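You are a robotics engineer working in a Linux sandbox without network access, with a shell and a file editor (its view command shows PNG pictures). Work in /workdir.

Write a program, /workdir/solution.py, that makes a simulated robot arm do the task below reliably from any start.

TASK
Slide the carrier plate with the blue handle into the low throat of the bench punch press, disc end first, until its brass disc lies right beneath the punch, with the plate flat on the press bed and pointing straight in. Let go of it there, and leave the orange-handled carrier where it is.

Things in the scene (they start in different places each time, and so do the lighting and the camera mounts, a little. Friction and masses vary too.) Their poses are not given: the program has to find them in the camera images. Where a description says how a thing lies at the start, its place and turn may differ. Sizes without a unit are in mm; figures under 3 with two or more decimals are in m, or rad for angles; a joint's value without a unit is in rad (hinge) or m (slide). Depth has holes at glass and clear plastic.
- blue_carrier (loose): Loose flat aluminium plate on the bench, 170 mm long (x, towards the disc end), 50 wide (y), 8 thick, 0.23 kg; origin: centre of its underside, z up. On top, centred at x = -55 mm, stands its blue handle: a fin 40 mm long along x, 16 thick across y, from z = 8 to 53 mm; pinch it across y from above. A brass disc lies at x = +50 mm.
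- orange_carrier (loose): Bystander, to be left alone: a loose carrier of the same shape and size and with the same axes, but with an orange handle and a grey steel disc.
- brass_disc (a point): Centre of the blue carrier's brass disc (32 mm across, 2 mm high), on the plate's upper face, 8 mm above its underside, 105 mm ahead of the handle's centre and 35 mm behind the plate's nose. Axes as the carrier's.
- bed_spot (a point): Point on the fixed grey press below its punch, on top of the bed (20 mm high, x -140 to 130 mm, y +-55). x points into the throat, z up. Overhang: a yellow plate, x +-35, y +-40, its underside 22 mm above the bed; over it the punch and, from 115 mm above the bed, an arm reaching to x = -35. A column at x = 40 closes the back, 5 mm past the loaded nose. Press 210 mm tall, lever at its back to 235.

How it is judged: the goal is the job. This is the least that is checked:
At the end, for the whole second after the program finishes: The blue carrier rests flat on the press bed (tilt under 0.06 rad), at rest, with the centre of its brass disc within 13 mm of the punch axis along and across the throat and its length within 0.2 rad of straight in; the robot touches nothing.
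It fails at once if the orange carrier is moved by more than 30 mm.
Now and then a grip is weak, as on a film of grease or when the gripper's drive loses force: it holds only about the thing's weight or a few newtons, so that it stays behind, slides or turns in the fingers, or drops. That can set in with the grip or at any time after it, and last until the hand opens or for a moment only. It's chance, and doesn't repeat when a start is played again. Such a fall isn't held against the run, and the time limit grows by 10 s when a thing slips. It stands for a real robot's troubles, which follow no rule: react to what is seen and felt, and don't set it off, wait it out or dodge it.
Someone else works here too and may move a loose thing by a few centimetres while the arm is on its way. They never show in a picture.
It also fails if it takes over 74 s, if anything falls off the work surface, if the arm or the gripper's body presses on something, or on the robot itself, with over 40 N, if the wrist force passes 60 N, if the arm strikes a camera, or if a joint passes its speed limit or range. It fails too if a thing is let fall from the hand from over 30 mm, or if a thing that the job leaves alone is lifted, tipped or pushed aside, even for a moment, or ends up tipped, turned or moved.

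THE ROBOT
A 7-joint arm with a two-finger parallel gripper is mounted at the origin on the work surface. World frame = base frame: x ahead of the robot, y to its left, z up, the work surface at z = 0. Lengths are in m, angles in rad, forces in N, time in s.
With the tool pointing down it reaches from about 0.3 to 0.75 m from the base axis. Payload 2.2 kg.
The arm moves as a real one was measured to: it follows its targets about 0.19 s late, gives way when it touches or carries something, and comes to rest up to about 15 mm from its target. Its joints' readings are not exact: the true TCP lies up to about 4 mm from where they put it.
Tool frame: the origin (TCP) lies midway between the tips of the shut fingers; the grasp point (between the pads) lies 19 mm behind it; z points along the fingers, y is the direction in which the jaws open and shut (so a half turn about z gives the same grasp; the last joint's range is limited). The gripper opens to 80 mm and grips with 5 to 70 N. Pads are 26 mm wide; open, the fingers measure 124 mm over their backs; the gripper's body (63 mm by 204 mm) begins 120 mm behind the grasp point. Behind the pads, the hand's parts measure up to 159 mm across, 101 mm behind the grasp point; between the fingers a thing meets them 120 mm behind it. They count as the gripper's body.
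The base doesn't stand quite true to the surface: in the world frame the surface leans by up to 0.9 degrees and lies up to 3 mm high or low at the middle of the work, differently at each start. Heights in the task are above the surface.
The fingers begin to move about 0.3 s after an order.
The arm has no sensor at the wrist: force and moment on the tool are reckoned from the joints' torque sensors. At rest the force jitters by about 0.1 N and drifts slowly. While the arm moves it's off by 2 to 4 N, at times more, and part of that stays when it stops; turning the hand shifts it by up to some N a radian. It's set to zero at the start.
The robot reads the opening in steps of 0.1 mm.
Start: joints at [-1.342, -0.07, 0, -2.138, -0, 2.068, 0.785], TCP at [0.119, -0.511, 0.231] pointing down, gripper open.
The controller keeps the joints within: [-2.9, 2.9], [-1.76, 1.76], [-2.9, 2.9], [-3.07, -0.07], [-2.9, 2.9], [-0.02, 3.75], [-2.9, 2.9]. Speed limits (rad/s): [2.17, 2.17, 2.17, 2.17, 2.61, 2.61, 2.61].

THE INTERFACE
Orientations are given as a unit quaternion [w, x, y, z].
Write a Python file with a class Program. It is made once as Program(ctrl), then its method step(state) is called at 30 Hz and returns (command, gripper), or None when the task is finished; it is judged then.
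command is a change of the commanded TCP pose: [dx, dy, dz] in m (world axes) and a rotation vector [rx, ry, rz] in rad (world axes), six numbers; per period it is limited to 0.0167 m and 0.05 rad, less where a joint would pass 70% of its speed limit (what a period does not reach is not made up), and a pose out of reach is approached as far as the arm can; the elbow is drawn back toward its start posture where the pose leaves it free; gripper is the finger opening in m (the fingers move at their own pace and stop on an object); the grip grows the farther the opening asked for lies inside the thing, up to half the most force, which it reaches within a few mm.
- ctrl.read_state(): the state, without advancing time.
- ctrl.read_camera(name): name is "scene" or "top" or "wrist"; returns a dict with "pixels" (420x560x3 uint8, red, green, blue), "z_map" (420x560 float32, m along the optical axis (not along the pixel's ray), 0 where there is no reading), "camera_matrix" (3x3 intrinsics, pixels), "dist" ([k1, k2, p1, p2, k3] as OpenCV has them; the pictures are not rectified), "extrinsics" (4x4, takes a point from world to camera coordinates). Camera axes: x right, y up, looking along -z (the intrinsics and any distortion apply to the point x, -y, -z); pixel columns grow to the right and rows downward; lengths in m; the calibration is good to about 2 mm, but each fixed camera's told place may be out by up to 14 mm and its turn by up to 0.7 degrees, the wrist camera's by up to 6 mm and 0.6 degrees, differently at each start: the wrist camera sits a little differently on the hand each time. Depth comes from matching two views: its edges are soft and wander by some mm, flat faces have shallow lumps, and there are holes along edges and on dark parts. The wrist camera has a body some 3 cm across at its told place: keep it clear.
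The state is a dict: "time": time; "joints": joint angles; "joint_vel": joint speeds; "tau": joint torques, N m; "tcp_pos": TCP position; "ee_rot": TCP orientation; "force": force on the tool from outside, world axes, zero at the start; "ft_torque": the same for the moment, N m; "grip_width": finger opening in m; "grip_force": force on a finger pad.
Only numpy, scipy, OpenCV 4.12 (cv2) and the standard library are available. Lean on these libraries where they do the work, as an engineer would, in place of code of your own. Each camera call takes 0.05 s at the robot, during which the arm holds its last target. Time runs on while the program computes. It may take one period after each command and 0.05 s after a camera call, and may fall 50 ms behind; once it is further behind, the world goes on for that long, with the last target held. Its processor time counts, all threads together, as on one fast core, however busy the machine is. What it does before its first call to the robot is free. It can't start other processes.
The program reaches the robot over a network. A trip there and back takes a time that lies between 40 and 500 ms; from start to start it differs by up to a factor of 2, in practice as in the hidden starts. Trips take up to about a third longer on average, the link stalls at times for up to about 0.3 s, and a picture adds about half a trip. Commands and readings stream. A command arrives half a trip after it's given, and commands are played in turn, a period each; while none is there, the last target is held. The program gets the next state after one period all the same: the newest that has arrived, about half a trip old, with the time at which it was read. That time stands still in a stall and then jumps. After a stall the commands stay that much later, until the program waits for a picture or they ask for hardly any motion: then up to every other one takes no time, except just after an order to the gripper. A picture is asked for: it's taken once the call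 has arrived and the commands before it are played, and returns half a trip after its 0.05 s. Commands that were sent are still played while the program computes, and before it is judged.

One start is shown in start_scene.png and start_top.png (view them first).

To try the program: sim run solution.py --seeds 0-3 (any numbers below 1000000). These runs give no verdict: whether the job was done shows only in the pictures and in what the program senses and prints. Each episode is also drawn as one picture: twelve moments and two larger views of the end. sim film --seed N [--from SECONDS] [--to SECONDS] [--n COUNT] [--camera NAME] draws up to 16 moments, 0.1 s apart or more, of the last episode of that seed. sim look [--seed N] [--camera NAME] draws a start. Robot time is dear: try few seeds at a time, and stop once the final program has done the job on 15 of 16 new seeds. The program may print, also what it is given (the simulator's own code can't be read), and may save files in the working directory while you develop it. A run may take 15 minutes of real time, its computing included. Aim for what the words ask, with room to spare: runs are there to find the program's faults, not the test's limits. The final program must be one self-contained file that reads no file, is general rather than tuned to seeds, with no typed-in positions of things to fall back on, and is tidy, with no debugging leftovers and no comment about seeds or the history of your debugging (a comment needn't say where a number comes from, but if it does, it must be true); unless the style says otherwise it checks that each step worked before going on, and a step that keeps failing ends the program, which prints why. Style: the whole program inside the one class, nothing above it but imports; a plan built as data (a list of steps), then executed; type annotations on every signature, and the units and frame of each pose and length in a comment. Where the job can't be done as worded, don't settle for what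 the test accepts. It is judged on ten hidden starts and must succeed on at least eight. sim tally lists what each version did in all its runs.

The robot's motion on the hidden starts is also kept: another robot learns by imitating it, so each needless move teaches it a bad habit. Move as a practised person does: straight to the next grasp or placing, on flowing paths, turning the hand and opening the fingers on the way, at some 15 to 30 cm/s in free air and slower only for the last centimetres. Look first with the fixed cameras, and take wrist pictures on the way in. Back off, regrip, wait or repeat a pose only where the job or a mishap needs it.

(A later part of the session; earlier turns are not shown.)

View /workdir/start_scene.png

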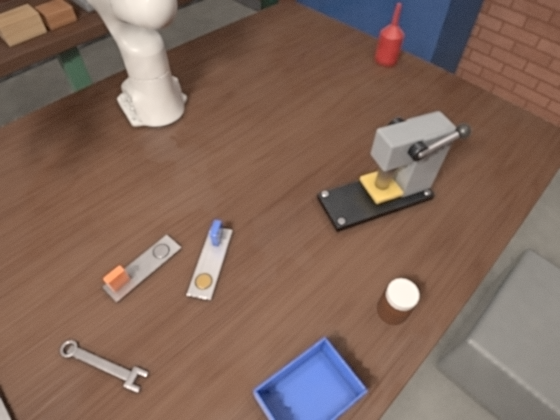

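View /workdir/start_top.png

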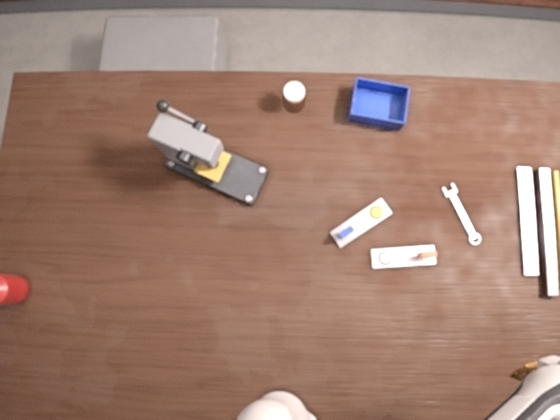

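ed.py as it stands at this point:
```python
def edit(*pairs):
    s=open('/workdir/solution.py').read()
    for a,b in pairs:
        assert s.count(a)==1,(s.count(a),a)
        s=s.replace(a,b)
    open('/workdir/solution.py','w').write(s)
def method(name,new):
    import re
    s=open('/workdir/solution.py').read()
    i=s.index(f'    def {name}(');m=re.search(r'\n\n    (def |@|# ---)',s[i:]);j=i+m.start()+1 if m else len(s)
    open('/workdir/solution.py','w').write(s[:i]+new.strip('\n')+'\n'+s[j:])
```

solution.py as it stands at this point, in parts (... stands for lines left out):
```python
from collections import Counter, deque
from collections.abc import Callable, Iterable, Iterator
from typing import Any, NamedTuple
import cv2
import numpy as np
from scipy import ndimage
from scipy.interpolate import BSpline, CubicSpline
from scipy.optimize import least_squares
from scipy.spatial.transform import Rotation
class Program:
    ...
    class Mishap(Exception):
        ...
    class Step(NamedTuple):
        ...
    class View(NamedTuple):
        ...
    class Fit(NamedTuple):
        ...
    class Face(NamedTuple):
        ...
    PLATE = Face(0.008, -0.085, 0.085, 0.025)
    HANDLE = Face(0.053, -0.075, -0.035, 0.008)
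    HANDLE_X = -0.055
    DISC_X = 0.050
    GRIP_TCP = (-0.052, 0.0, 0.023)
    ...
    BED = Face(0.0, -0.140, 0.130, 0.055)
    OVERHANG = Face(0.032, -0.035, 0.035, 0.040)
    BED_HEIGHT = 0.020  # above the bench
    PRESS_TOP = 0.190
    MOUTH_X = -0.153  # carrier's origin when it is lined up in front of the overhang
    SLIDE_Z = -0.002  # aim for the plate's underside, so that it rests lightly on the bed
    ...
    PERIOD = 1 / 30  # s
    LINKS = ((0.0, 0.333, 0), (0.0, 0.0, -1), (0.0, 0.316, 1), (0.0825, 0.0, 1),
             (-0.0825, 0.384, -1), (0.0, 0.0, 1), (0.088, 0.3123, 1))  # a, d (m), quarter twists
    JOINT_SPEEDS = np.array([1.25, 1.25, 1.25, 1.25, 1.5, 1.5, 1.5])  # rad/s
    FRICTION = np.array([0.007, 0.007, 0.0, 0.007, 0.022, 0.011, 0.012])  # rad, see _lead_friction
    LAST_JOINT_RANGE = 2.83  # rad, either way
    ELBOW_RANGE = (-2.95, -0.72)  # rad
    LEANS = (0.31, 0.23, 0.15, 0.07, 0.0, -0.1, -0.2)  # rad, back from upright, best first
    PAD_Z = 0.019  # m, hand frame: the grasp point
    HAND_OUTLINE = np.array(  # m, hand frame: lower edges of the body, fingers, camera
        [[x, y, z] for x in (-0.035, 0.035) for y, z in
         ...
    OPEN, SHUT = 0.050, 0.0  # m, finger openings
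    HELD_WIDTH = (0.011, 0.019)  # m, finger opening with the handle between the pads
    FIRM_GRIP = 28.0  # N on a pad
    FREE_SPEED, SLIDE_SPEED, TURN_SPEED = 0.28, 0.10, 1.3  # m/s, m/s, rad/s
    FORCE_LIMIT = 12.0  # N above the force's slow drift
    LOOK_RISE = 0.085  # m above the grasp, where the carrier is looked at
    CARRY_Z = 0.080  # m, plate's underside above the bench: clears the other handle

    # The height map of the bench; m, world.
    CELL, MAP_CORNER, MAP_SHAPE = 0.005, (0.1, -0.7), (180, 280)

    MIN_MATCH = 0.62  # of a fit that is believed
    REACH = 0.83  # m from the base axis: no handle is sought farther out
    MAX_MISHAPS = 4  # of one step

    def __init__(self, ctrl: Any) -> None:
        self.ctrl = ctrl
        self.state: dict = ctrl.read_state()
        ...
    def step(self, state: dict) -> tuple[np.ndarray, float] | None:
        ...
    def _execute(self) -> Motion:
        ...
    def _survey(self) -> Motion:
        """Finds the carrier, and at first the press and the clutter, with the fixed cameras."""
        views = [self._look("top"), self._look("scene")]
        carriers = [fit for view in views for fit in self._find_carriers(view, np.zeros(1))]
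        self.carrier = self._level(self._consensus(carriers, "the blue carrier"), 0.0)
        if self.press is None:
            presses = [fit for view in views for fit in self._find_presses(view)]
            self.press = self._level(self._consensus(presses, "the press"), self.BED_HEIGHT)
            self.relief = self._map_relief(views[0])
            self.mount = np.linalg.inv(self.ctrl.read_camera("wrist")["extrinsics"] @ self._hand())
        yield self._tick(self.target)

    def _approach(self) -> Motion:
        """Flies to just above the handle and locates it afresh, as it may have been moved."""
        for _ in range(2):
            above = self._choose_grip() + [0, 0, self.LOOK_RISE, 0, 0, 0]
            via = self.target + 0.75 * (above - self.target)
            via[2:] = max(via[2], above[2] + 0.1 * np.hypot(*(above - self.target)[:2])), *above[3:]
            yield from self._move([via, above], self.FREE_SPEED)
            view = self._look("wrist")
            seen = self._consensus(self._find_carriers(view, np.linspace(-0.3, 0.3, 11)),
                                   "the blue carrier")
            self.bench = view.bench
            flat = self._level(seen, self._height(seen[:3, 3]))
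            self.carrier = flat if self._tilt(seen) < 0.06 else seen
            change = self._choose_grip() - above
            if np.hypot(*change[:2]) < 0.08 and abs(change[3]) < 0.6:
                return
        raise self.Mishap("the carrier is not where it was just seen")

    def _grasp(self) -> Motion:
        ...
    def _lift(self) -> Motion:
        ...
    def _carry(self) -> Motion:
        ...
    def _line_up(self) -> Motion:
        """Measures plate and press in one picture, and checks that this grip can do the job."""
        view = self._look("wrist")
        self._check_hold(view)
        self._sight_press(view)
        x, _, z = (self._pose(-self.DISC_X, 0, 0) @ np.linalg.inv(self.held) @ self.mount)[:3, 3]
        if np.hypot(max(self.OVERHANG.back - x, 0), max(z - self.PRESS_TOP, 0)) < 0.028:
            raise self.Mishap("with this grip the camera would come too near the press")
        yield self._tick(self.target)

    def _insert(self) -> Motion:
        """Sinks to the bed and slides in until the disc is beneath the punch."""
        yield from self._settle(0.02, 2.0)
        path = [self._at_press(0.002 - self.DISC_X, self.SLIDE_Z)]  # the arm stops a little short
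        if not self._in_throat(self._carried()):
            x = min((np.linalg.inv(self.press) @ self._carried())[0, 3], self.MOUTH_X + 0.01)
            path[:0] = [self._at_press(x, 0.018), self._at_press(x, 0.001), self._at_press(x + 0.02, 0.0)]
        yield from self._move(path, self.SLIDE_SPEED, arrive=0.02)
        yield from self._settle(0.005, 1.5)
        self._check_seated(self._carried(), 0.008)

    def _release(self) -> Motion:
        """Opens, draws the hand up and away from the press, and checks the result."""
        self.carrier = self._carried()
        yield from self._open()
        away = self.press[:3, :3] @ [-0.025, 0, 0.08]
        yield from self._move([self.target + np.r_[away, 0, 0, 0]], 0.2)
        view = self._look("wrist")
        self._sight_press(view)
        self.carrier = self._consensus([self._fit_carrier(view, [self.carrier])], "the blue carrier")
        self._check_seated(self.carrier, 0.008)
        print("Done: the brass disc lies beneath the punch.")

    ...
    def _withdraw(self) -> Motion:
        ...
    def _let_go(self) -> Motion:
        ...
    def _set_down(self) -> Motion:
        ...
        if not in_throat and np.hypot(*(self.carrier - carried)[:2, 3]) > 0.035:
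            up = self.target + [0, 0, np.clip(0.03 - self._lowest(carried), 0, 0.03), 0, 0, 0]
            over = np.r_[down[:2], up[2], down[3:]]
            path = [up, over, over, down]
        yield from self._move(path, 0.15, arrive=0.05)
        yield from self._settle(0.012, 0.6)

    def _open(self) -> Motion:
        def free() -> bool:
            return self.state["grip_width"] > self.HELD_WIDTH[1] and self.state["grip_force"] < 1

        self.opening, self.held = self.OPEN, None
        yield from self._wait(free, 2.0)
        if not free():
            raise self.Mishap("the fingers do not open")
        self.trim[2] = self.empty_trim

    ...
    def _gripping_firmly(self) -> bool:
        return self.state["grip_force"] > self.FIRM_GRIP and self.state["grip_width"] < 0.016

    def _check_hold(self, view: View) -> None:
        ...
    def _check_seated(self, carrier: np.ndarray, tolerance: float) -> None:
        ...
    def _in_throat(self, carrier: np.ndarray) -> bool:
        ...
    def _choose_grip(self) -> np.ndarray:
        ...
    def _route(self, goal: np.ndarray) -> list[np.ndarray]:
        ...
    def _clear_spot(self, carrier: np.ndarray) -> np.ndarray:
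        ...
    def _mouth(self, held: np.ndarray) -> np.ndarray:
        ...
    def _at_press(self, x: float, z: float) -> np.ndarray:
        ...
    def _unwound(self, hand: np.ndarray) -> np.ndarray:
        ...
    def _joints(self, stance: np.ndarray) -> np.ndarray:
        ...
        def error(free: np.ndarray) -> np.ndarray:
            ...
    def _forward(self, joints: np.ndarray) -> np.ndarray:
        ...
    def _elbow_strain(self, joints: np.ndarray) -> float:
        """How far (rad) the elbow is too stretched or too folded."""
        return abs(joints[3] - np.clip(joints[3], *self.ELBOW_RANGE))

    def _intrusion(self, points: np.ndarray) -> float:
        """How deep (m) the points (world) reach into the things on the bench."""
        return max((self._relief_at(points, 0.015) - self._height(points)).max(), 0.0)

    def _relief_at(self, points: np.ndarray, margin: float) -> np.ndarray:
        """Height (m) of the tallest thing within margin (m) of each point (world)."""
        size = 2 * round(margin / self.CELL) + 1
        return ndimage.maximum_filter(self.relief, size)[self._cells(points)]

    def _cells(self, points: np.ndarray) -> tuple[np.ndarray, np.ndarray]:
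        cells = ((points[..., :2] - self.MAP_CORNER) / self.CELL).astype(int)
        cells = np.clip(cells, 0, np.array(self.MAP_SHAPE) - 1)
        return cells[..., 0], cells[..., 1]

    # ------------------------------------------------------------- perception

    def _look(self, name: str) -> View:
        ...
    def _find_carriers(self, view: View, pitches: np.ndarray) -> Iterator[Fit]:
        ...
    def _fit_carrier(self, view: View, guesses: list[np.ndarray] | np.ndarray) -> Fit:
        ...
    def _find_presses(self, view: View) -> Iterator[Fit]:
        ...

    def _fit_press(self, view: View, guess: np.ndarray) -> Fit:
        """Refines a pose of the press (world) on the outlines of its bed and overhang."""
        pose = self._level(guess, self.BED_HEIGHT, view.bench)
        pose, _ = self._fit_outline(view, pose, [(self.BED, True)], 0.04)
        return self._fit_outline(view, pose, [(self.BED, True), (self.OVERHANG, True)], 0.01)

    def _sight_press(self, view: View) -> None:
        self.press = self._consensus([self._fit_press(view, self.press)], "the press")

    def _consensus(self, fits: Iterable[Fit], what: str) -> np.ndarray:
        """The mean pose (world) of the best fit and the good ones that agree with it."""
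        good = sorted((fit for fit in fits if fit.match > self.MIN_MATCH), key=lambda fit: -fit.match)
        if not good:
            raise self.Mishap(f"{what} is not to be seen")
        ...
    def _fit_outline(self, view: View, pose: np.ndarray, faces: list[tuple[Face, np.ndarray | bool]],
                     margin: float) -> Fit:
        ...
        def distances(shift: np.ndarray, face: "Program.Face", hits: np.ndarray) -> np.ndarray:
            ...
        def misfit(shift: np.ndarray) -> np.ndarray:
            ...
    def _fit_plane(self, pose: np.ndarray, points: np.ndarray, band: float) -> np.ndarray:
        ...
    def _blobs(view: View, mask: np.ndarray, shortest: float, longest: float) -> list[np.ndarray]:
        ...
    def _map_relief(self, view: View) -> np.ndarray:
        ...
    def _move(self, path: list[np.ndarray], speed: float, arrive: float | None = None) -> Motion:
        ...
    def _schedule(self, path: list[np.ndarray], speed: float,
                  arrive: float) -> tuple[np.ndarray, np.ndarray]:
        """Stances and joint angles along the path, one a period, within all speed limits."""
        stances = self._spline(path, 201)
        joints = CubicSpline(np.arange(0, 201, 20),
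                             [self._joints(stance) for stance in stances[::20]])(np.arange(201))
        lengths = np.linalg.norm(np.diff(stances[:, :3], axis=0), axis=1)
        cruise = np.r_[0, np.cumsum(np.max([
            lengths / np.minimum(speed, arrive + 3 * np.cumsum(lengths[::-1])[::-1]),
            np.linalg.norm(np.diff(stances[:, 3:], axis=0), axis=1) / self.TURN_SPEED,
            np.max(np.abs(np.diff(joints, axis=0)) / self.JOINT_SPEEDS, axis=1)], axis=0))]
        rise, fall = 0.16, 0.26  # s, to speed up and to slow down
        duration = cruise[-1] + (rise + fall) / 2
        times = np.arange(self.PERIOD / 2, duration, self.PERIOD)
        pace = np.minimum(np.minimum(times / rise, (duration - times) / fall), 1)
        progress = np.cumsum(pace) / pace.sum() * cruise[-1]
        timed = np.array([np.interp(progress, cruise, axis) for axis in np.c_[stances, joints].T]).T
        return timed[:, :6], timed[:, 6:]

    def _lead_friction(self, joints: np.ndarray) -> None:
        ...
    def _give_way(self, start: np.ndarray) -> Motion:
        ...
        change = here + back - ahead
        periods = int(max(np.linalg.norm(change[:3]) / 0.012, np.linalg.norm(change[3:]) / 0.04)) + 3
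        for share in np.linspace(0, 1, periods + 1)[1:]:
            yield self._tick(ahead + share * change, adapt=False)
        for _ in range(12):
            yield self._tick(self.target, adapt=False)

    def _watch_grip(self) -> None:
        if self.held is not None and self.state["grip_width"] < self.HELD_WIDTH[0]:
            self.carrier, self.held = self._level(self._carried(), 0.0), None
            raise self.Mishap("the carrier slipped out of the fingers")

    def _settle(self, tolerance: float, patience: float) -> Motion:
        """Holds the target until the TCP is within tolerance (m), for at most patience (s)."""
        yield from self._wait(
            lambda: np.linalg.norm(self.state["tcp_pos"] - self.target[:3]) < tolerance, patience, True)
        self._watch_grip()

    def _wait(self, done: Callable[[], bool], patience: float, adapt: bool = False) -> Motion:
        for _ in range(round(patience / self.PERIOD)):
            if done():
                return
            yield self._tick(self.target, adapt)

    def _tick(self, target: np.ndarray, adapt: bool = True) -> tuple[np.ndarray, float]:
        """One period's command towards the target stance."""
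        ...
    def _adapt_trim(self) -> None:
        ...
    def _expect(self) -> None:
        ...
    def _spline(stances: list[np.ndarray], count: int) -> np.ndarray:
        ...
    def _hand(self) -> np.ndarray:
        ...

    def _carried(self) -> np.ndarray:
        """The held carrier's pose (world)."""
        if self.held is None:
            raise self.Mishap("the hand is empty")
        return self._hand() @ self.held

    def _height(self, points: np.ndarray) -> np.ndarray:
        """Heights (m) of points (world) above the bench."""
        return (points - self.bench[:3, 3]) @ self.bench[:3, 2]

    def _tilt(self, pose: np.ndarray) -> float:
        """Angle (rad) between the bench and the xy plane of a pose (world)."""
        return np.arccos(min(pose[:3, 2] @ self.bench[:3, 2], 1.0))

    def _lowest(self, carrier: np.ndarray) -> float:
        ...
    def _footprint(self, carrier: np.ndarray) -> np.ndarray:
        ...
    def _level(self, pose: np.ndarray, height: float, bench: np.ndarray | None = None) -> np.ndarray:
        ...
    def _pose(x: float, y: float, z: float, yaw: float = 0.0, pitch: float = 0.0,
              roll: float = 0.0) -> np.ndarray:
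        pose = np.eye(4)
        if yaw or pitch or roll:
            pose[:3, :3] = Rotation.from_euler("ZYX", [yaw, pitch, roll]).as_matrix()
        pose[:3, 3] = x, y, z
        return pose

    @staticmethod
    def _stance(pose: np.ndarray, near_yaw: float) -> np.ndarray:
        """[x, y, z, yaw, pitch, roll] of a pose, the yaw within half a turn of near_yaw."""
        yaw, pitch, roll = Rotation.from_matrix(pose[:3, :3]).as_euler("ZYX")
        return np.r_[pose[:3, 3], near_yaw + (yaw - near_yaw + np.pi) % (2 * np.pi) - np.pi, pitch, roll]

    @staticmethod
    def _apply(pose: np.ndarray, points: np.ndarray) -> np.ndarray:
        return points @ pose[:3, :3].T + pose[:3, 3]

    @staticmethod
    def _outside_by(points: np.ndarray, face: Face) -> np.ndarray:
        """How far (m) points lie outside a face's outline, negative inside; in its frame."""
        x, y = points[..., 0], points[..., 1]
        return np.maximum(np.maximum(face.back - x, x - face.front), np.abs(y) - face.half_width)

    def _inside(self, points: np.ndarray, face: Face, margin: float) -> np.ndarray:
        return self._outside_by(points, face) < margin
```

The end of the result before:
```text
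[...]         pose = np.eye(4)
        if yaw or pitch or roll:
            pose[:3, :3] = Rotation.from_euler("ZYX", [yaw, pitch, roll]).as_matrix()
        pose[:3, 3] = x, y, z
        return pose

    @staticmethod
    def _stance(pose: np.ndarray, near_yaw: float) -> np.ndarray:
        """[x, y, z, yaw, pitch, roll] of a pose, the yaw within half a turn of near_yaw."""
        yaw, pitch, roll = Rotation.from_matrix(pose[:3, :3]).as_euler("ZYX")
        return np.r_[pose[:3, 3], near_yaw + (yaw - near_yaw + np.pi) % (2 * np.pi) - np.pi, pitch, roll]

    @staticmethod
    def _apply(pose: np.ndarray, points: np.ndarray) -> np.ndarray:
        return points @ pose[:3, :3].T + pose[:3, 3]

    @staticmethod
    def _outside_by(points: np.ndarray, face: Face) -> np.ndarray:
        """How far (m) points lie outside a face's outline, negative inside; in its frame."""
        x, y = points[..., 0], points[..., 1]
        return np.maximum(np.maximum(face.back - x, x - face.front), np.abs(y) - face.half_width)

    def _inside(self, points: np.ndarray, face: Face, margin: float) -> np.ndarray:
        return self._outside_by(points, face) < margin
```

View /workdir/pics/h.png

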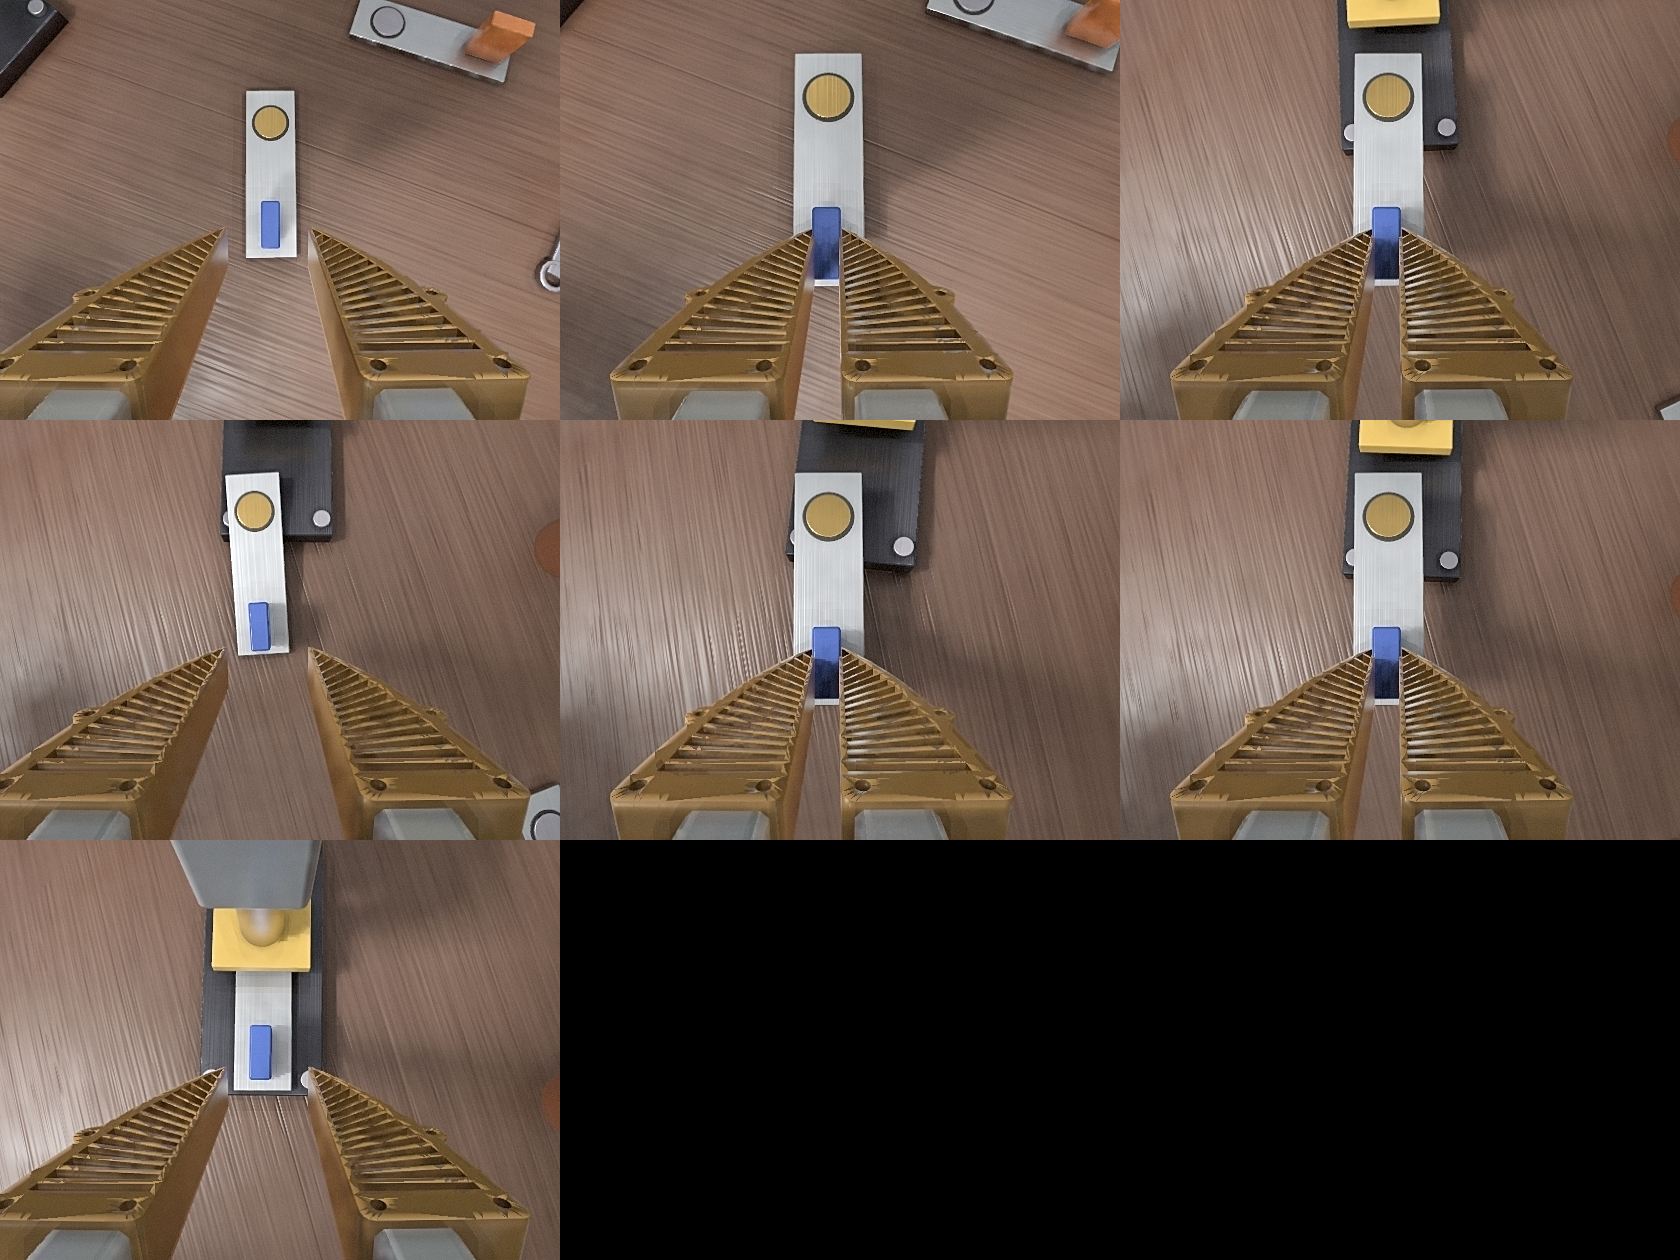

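```bash
cd /workdir; python3 - <<'E'
from ed import *
edit(('''            via = self.target + 0.75 * (above - self.target)
            via[2:] = max(via[2], above[2] + 0.1 * np.hypot(*(above - self.target)[:2])), *above[3:]
''','''            way = above - self.target
            via = above - 0.25 * way * [1, 1, 1, 0, 0, 0]
            via[2] = max(via[2], above[2] + 0.1 * np.hypot(*way[:2]))
'''),
('''            self.mount = np.linalg.inv(self.ctrl.read_camera("wrist")["extrinsics"] @ self._hand())
''','''            extrinsics = self.ctrl.read_camera("wrist")["extrinsics"]  # while the arm stands still
            self.mount = np.linalg.inv(extrinsics @ self._hand())
'''),
('''        self._check_seated(self.carrier, 0.008)
        print("Done: the brass disc lies beneath the punch.")
''','''        print(f"Done: {self._check_seated(self.carrier)}")
'''),
('self._check_seated(self._carried(), 0.008)','self._check_seated(self._carried())'),
('''    MIN_MATCH =''','''    SEAT_TOLERANCE = 0.008  # m, of the disc along each axis of the press frame
    MIN_MATCH ='''),
('''        return self.state["grip_force"] > self.FIRM_GRIP and self.state["grip_width"] < 0.016
''','''        """Whether the pads press hard, and flat on the handle."""
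        return (self.state["grip_force"] > self.FIRM_GRIP
                and self.state["grip_width"] < 2 * self.HANDLE.half_width)
'''),
('''    def _open(self) -> Motion:
''','''    def _open(self) -> Motion:
        """Opens the fingers and waits until the pads are off the handle."""
'''),
('''    def _watch_grip(self) -> None:
''','''    def _watch_grip(self) -> None:
        """Notices a lost carrier, which then lies about where the hand last had it."""
'''),
('''    def _sight_press(self, view: View) -> None:
''','''    def _sight_press(self, view: View) -> None:
        """Corrects the press's pose (world) from a wrist picture."""
'''),
('''adapt: bool = False) -> Motion:
''','''adapt: bool = False) -> Motion:
        """Holds the target until done, for at most patience (s)."""
'''),
('''-> tuple[np.ndarray, np.ndarray]:
        cells =''','''-> tuple[np.ndarray, np.ndarray]:
        """The height map's cells below points (m, world)."""
        cells ='''),
('''roll: float = 0.0) -> np.ndarray:
''','''roll: float = 0.0) -> np.ndarray:
        """The pose at x, y, z (m), turned about z, then y, then x (rad)."""
'''),
('''points: np.ndarray) -> np.ndarray:
        return points @''','''points: np.ndarray) -> np.ndarray:
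        """Takes points (m) from a pose's own frame to the frame it is given in."""
        return points @'''),
('''margin: float) -> np.ndarray:
        return self._outside''','''margin: float) -> np.ndarray:
        """Which points (m, the face's frame) lie within margin (m) of the face, seen along z."""
        return self._outside'''),
('''            path[:0] = [self._at_press(x, 0.018), self._at_press(x, 0.001), self._at_press(x + 0.02, 0.0)]
''','''            path[:0] = [self._at_press(x, 0.018), self._at_press(x, 0.001),
                        self._at_press(x + 0.02, 0.0)]
'''),
('''        x, _, z = (self._pose(-self.DISC_X''','''        # The camera (m, press frame) at the end of the slide, against the corner of the press's arm.
        x, _, z = (self._pose(-self.DISC_X'''),
("away = self.press[:3, :3] @ [-0.025, 0, 0.08]","away = self.press[:3, :3] @ [-0.025, 0, 0.08]  # m, from the press frame to the world"),
)
method('_check_seated','''
    def _check_seated(self, carrier: np.ndarray) -> str:
        """The carrier (world) must lie flat and straight beneath the punch; says how it lies."""
        disc = np.linalg.inv(self.press) @ carrier @ self._pose(self.DISC_X, 0, 0)
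        x, y, z, yaw, pitch, roll = self._stance(disc, 0.0)  # m and rad, press frame
        tilt = np.hypot(pitch, roll)
        report = (f"the disc is {x * 1000:+.1f} mm along and {y * 1000:+.1f} mm across the throat, "
                  f"the plate {z * 1000:+.1f} mm high, turned {yaw:+.3f} and tilted {tilt:.3f} rad")
        if max(abs(x), abs(y), abs(z)) > self.SEAT_TOLERANCE or abs(yaw) > 0.1 or tilt > 0.055:
            raise self.Mishap(report)
        return report
''')
E
sed -n 312,500p solution.py; awk 'length>105' solution.py; sim run solution.py --seeds 1000-1007
```

```text
        self.opening, self.held = self.OPEN, None
        yield from self._wait(free, 2.0)
        if not free():
            raise self.Mishap("the fingers do not open")
        self.trim[2] = self.empty_trim

    # ----------------------------------------------------------------- checks

    def _gripping_firmly(self) -> bool:
        """Whether the pads press hard, and flat on the handle."""
        return (self.state["grip_force"] > self.FIRM_GRIP
                and self.state["grip_width"] < 2 * self.HANDLE.half_width)

    def _check_hold(self, view: View) -> None:
        """Measures how the carrier sits in the hand; it must be nearly level and well gripped."""
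        if self.held is None:
            raise self.Mishap("the hand is empty")
        hand = view.camera @ np.linalg.inv(self.mount)
        pads = hand @ self._pose(0, 0, self.PAD_Z)
        guesses = [pads @ self._pose(0, 0, 0, 0, droop) @ self._pose(0, 0, -self.PAD_Z - sag) @ self.held
                   for droop in np.arange(-0.2, 0.9, 0.04) for sag in np.arange(-0.008, 0.025, 0.004)]
        seen = self._consensus([self._fit_carrier(view, guesses)], "the plate in the hand")
        self.held, self.bench = np.linalg.inv(hand) @ seen, view.bench
        self._watch_grip()
        tilt = self._tilt(seen)
        along, _, up = np.linalg.inv(self.held)[:3, 3] - self.GRIP_TCP
        # A slight droop, with the nose in the air, is made up for by leaning the hand further.
        mendable = (0.1 < tilt < 0.2 and self._lowest(seen) > 0.025
                    and self._elbow_strain(self._joints(self._mouth(self.held))) == 0)
        if (tilt > 0.1 and not mendable) or abs(along) > 0.018 or up > 0.016:
            raise self.Mishap(f"the carrier sits badly in the fingers: tilt {tilt:.2f} rad, "
                              f"{along:.3f} m along and {up:.3f} m up the handle")
        if not self._gripping_firmly():
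            raise self.Mishap("the grip is weak")

    def _check_seated(self, carrier: np.ndarray) -> str:
        """The carrier (world) must lie flat and straight beneath the punch; says how it lies."""
        disc = np.linalg.inv(self.press) @ carrier @ self._pose(self.DISC_X, 0, 0)
        x, y, z, yaw, pitch, roll = self._stance(disc, 0.0)  # m and rad, press frame
        tilt = np.hypot(pitch, roll)
        report = (f"the disc is {x * 1000:+.1f} mm along and {y * 1000:+.1f} mm across the throat, "
                  f"the plate {z * 1000:+.1f} mm high, turned {yaw:+.3f} and tilted {tilt:.3f} rad")
        if max(abs(x), abs(y), abs(z)) > self.SEAT_TOLERANCE or abs(yaw) > 0.1 or tilt > 0.055:
            raise self.Mishap(report)
        return report

    def _in_throat(self, carrier: np.ndarray) -> bool:
        """Whether the carrier (world) lies on the bed with its nose near or under the overhang."""
        x, y, z, yaw = self._stance(np.linalg.inv(self.press) @ carrier, 0.0)[:4]
        return x > -0.145 and abs(y) < 0.04 and z < 0.013 and abs(yaw) < 0.6

    # --------------------------------------------------------------- planning

    def _choose_grip(self) -> np.ndarray:
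        """The grasp stance with the most lean that the arm reaches here and at the press.

        A narrow band of headings is beyond the last joint. There the hand turns as far as
        it can, and the shutting fingers turn the carrier the rest of the way.
        """
        best_cost, best = np.inf, None
        for rank, lean in enumerate(self.LEANS):
            if rank >= best_cost:
                break
            grip = self._pose(*self.GRIP_TCP, 0, -lean)
            square = self._stance(self.carrier @ grip, 0.0)
            joints = self._joints(square)
            strain = sum(self._elbow_strain(q) for q in (
                joints, self._joints(square + [0, 0, self.LOOK_RISE, 0, 0, 0]),
                self._joints(self._mouth(np.linalg.inv(grip)))))
            for winding in (-2 * np.pi, 0.0, 2 * np.pi):
                last = joints[6] - winding
                skew = last - np.clip(last, -self.LAST_JOINT_RANGE, self.LAST_JOINT_RANGE)
                if abs(skew) > 0.45:
                    continue
                stance = square + [0, 0, 0, winding + skew, 0, 0]
                cost = rank + 100 * strain + 5 * abs(skew) + 0.2 * abs(stance[3] - self.target[3])
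                cost += 200 * self._intrusion(self._apply(self._pose(*stance), self.HAND_OUTLINE))
                if skew:
                    turned = self._pose(*stance) @ np.linalg.inv(grip)
                    cost += 3 * np.any(self._relief_at(self._footprint(turned), 0.005) > 0.005)
                if cost < best_cost:
                    best_cost, best = cost, stance
        return best

    def _route(self, goal: np.ndarray) -> list[np.ndarray]:
        """Control stances of a short arc to the goal that keeps the load off other things."""
        start = self.target
        chord = goal - start
        side = np.array([-chord[1], chord[0], 0, 0, 0, 0]) / max(np.hypot(*chord[:2]), 1e-6)
        outline = np.vstack([self._footprint(self.held), self.HAND_OUTLINE])
        relief = ndimage.maximum_filter(self.relief, 9)
        best_cost, best = np.inf, []
        for bow in (0.0, -0.05, 0.05, -0.1, 0.1, -0.17, 0.17):
            for turned in ((0.4, 0.9), (0.0, 0.5), (0.9, 1.0)):
                for rise in (0.0, 0.04, 0.09):
                    path = [start + share * chord + bow * side + [0, 0, rise, 0, 0, 0]
                            for share in (0.3, 0.7)] + [goal]
                    path[0][3], path[1][3] = start[3] + chord[3] * np.array(turned)
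                    stances = self._spline([start] + path, 20)
                    turns = Rotation.from_euler("ZYX", stances[:, 3:]).as_matrix()
                    points = outline @ turns.transpose(0, 2, 1) + stances[:, None, :3]
                    below = relief[self._cells(points)]
                    cost = np.linalg.norm(np.diff(stances[:, :3], axis=0), axis=1).sum() + rise
                    cost += 3 * np.maximum(below + 0.02 - self._height(points), 0).max(axis=1).sum()
                    # Turning with the wrist near the base swings the whole shoulder round.
                    wrist = np.hypot(*(stances[:, :2] + 0.31 * turns[:, :2, 2]).T)
                    cost += 4 * (min(wrist[0], wrist[-1], 0.43) - min(wrist.min(), 0.43))
                    over = below[:, :-len(self.HAND_OUTLINE)] > 0.005
                    over &= ~self._inside(self._apply(np.linalg.inv(self.press), points),
                                          self.BED, 0.04)[:, :-len(self.HAND_OUTLINE)]
                    cost += 0.25 * over.any(axis=1).mean() + 0.25 * over.mean()
                    if cost < best_cost:
                        best_cost, best = cost, path
        return best

    def _clear_spot(self, carrier: np.ndarray) -> np.ndarray:
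        """A pose on the bench (world) near the carrier's, in easy reach and clear of things."""
        room = ndimage.distance_transform_edt(self.relief < 0.005) * self.CELL
        flat = self._level(carrier, 0.0)
        offsets = np.mgrid[-20:21, -20:21, 0:1].reshape(3, -1).T * 0.01
        gap = room[self._cells(self._footprint(flat) + offsets[:, None])].min(axis=1)
        reach = np.hypot(*(self._apply(flat, np.array(self.GRIP_TCP)) + offsets)[:, :2].T)
        cost = (np.linalg.norm(offsets, axis=1) + 8 * np.maximum(0.035 - gap, 0)
                + 8 * np.maximum(0.34 - reach, 0) + 2 * np.maximum(reach - 0.72, 0))
        return self._level(self._pose(*offsets[cost.argmin()]) @ flat, 0.0)

    def _mouth(self, held: np.ndarray) -> np.ndarray:
        """The stance that holds the carrier in front of the overhang, at carrying height."""
        carrier = self._level(self.press @ self._pose(self.MOUTH_X, 0, 0), self.CARRY_Z)
        return self._unwound(carrier @ np.linalg.inv(held))

    def _at_press(self, x: float, z: float) -> np.ndarray:
        """The stance that holds the carrier straight, its origin at x, z (m, press frame)."""
        return self._unwound(self.press @ self._pose(x, 0, z) @ np.linalg.inv(self.held))

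    def _unwound(self, hand: np.ndarray) -> np.ndarray:
        """The stance for a hand pose (world) with the last joint nearest its middle."""
        return self._stance(hand, np.arctan2(hand[1, 3], hand[0, 3]) + np.pi / 4)

    def _joints(self, stance: np.ndarray) -> np.ndarray:
        """Joint angles for a stance, with the elbow up and the third joint at zero."""
        wanted = np.linalg.inv(self._pose(*stance))

        def error(free: np.ndarray) -> np.ndarray:
            pose = wanted @ self._forward(np.r_[free[:2], 0.0, free[2:]])
            return np.r_[pose[:3, 3], cv2.Rodrigues(pose[:3, :3])[0].ravel()]

        bearing = np.arctan2(stance[1], stance[0])
        guess = [bearing, 0.3, -2.0, 0.0, 2.3, bearing + np.pi / 4 - stance[3]]
        return np.insert(least_squares(error, guess, method="lm", ftol=1e-4, xtol=1e-4,
                                       max_nfev=60).x, 2, 0.0)

    def _forward(self, joints: np.ndarray) -> np.ndarray:
        """The hand's pose (world) at the joint angles."""
        pose = np.eye(4)
        for (a, d, twist), angle in zip(self.LINKS, joints - [0, 0, 0, 0, 0, 0, np.pi / 4]):
            c, s, straight = np.cos(angle), np.sin(angle), 1 - abs(twist)
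            pose = pose @ [[c, -s, 0, a], [s * straight, c * straight, -twist, -d * twist],
                           [s * twist, c * twist, straight, d * straight], [0, 0, 0, 1]]
        return pose * [1, -1, -1, 1]

    def _elbow_strain(self, joints: np.ndarray) -> float:
        """How far (rad) the elbow is too stretched or too folded."""
        return abs(joints[3] - np.clip(joints[3], *self.ELBOW_RANGE))

    def _intrusion(self, points: np.ndarray) -> float:
        """How deep (m) the points (world) reach into the things on the bench."""
        return max((self._relief_at(points, 0.015) - self._height(points)).max(), 0.0)

    def _relief_at(self, points: np.ndarray, margin: float) -> np.ndarray:
        """Height (m) of the tallest thing within margin (m) of each point (world)."""
        size = 2 * round(margin / self.CELL) + 1
        return ndimage.maximum_filter(self.relief, size)[self._cells(points)]

    def _cells(self, points: np.ndarray) -> tuple[np.ndarray, np.ndarray]:
        """The height map's cells below points (m, world)."""
        cells = ((points[..., :2] - self.MAP_CORNER) / self.CELL).astype(int)
        cells = np.clip(cells, 0, np.array(self.MAP_SHAPE) - 1)
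        return cells[..., 0], cells[..., 1]

    # ------------------------------------------------------------- perception

    def _look(self, name: str) -> View:
        """Takes a picture and turns it into world points with heights above the bench."""
        image = self.ctrl.read_camera(name)
        stride = 2 if name == "wrist" else 1
        depth = cv2.medianBlur(image["z_map"], 3)[::stride, ::stride]
        if name not in self.rays:
            pixels = np.indices(depth.shape, np.float32)[::-1].reshape(2, -1).T * stride
seed 1000: ran (17.15 s, 0.4 s of it while the program computed)
  peaks (forces smoothed over 0.04 s; joint_speed as a share of its limit): {'wrist_N': 3.62, 'joint_speed': 0.46}; upsets: ['blue_carrier was moved 30 mm at 4.2 s']
  printed:
    Done: the disc is -1.7 mm along and -4.6 mm across the throat, the plate +0.3 mm high, turned -0.034 and tilted 0.011 rad
seed 1001: ran (14.49 s, 0.46 s of it while the program computed)
  peaks (forces smoothed over 0.04 s; joint_speed as a share of its limit): {'wrist_N': 4.46, 'joint_speed': 0.44}; upsets: ['blue_carrier was moved 31 mm at 3.0 s']
  printed:
    Done: the disc is -2.5 mm along and -1.8 mm across the throat, the plate +0.2 mm high, turned +0.001 and tilted 0.007 rad
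seed 1002: ran (14.52 s, 0.42 s of it while the program computed)
  peaks (forces smoothed over 0.04 s; joint_speed as a share of its limit): {'wrist_N': 3.68, 'joint_speed': 0.48}
  printed:
    Done: the disc is -3.3 mm along and -3.8 mm across the throat, the plate +0.1 mm high, turned -0.001 and tilted 0.005 rad
seed 1003: ran (14.59 s, 0.38 s of it while the program computed)
  peaks (forces smoothed over 0.04 s; joint_speed as a share of its limit): {'wrist_N': 4.32, 'joint_speed': 0.54}; upsets: ['blue_carrier was moved 34 mm at 3.8 s']
  printed:
    Done: the disc is -0.2 mm along and -6.7 mm across the throat, the plate +0.0 mm high, turned -0.035 and tilted 0.004 rad
seed 1004: ran (15.11 s, 0.37 s of it while the program computed)
  peaks (forces smoothed over 0.04 s; joint_speed as a share of its limit): {'wrist_N': 3.84, 'joint_speed': 0.5}; upsets: ['blue_carrier was moved 32 mm at 4.1 s']
  printed:
    Done: the disc is -2.1 mm along and -5.5 mm across the throat, the plate +0.2 mm high, turned -0.036 and tilted 0.007 rad
seed 1005: ran (15.06 s, 0.42 s of it while the program computed)
  peaks (forces smoothed over 0.04 s; joint_speed as a share of its limit): {'wrist_N': 3.89, 'joint_speed': 0.54}
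  printed:
    Done: the disc is -3.8 mm along and -2.9 mm across the throat, the plate +0.2 mm high, turned -0.012 and tilted 0.004 rad
seed 1006: ran (14.11 s, 0.43 s of it while the program computed)
  peaks (forces smoothed over 0.04 s; joint_speed as a share of its limit): {'wrist_N': 4.03, 'joint_speed': 0.63}; upsets: ['blue_carrier was moved 27 mm at 3.3 s']
  printed:
    Done: the disc is -4.2 mm along and -2.0 mm across the throat, the plate +0.0 mm high, turned -0.002 and tilted 0.004 rad
seed 1007: ran (13.57 s, 0.39 s of it while the program computed)
  peaks (forces smoothed over 0.04 s; joint_speed as a share of its limit): {'wrist_N': 4.07, 'joint_speed': 0.42}; upsets: ['blue_carrier was moved 19 mm at 2.3 s']
  printed:
    Done: the disc is -1.7 mm along and -1.4 mm across the throat, the plate -0.0 mm high, turned +0.021 and tilted 0.003 rad
seed 1000 drawn, picture: /workdir/pics/film_48_1000.png
seed 1001 drawn, picture: /workdir/pics/film_48_1001.png
seed 1002 drawn, picture: /workdir/pics/film_48_1002.png
seed 1003 drawn, picture: /workdir/pics/film_48_1003.png
seed 1004 drawn, picture: /workdir/pics/film_48_1004.png
seed 1005 drawn, picture: /workdir/pics/film_48_1005.png
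seed 1006 drawn, picture: /workdir/pics/film_48_1006.png
seed 1007 drawn, picture: /workdir/pics/film_48_1007.png
8 run
```

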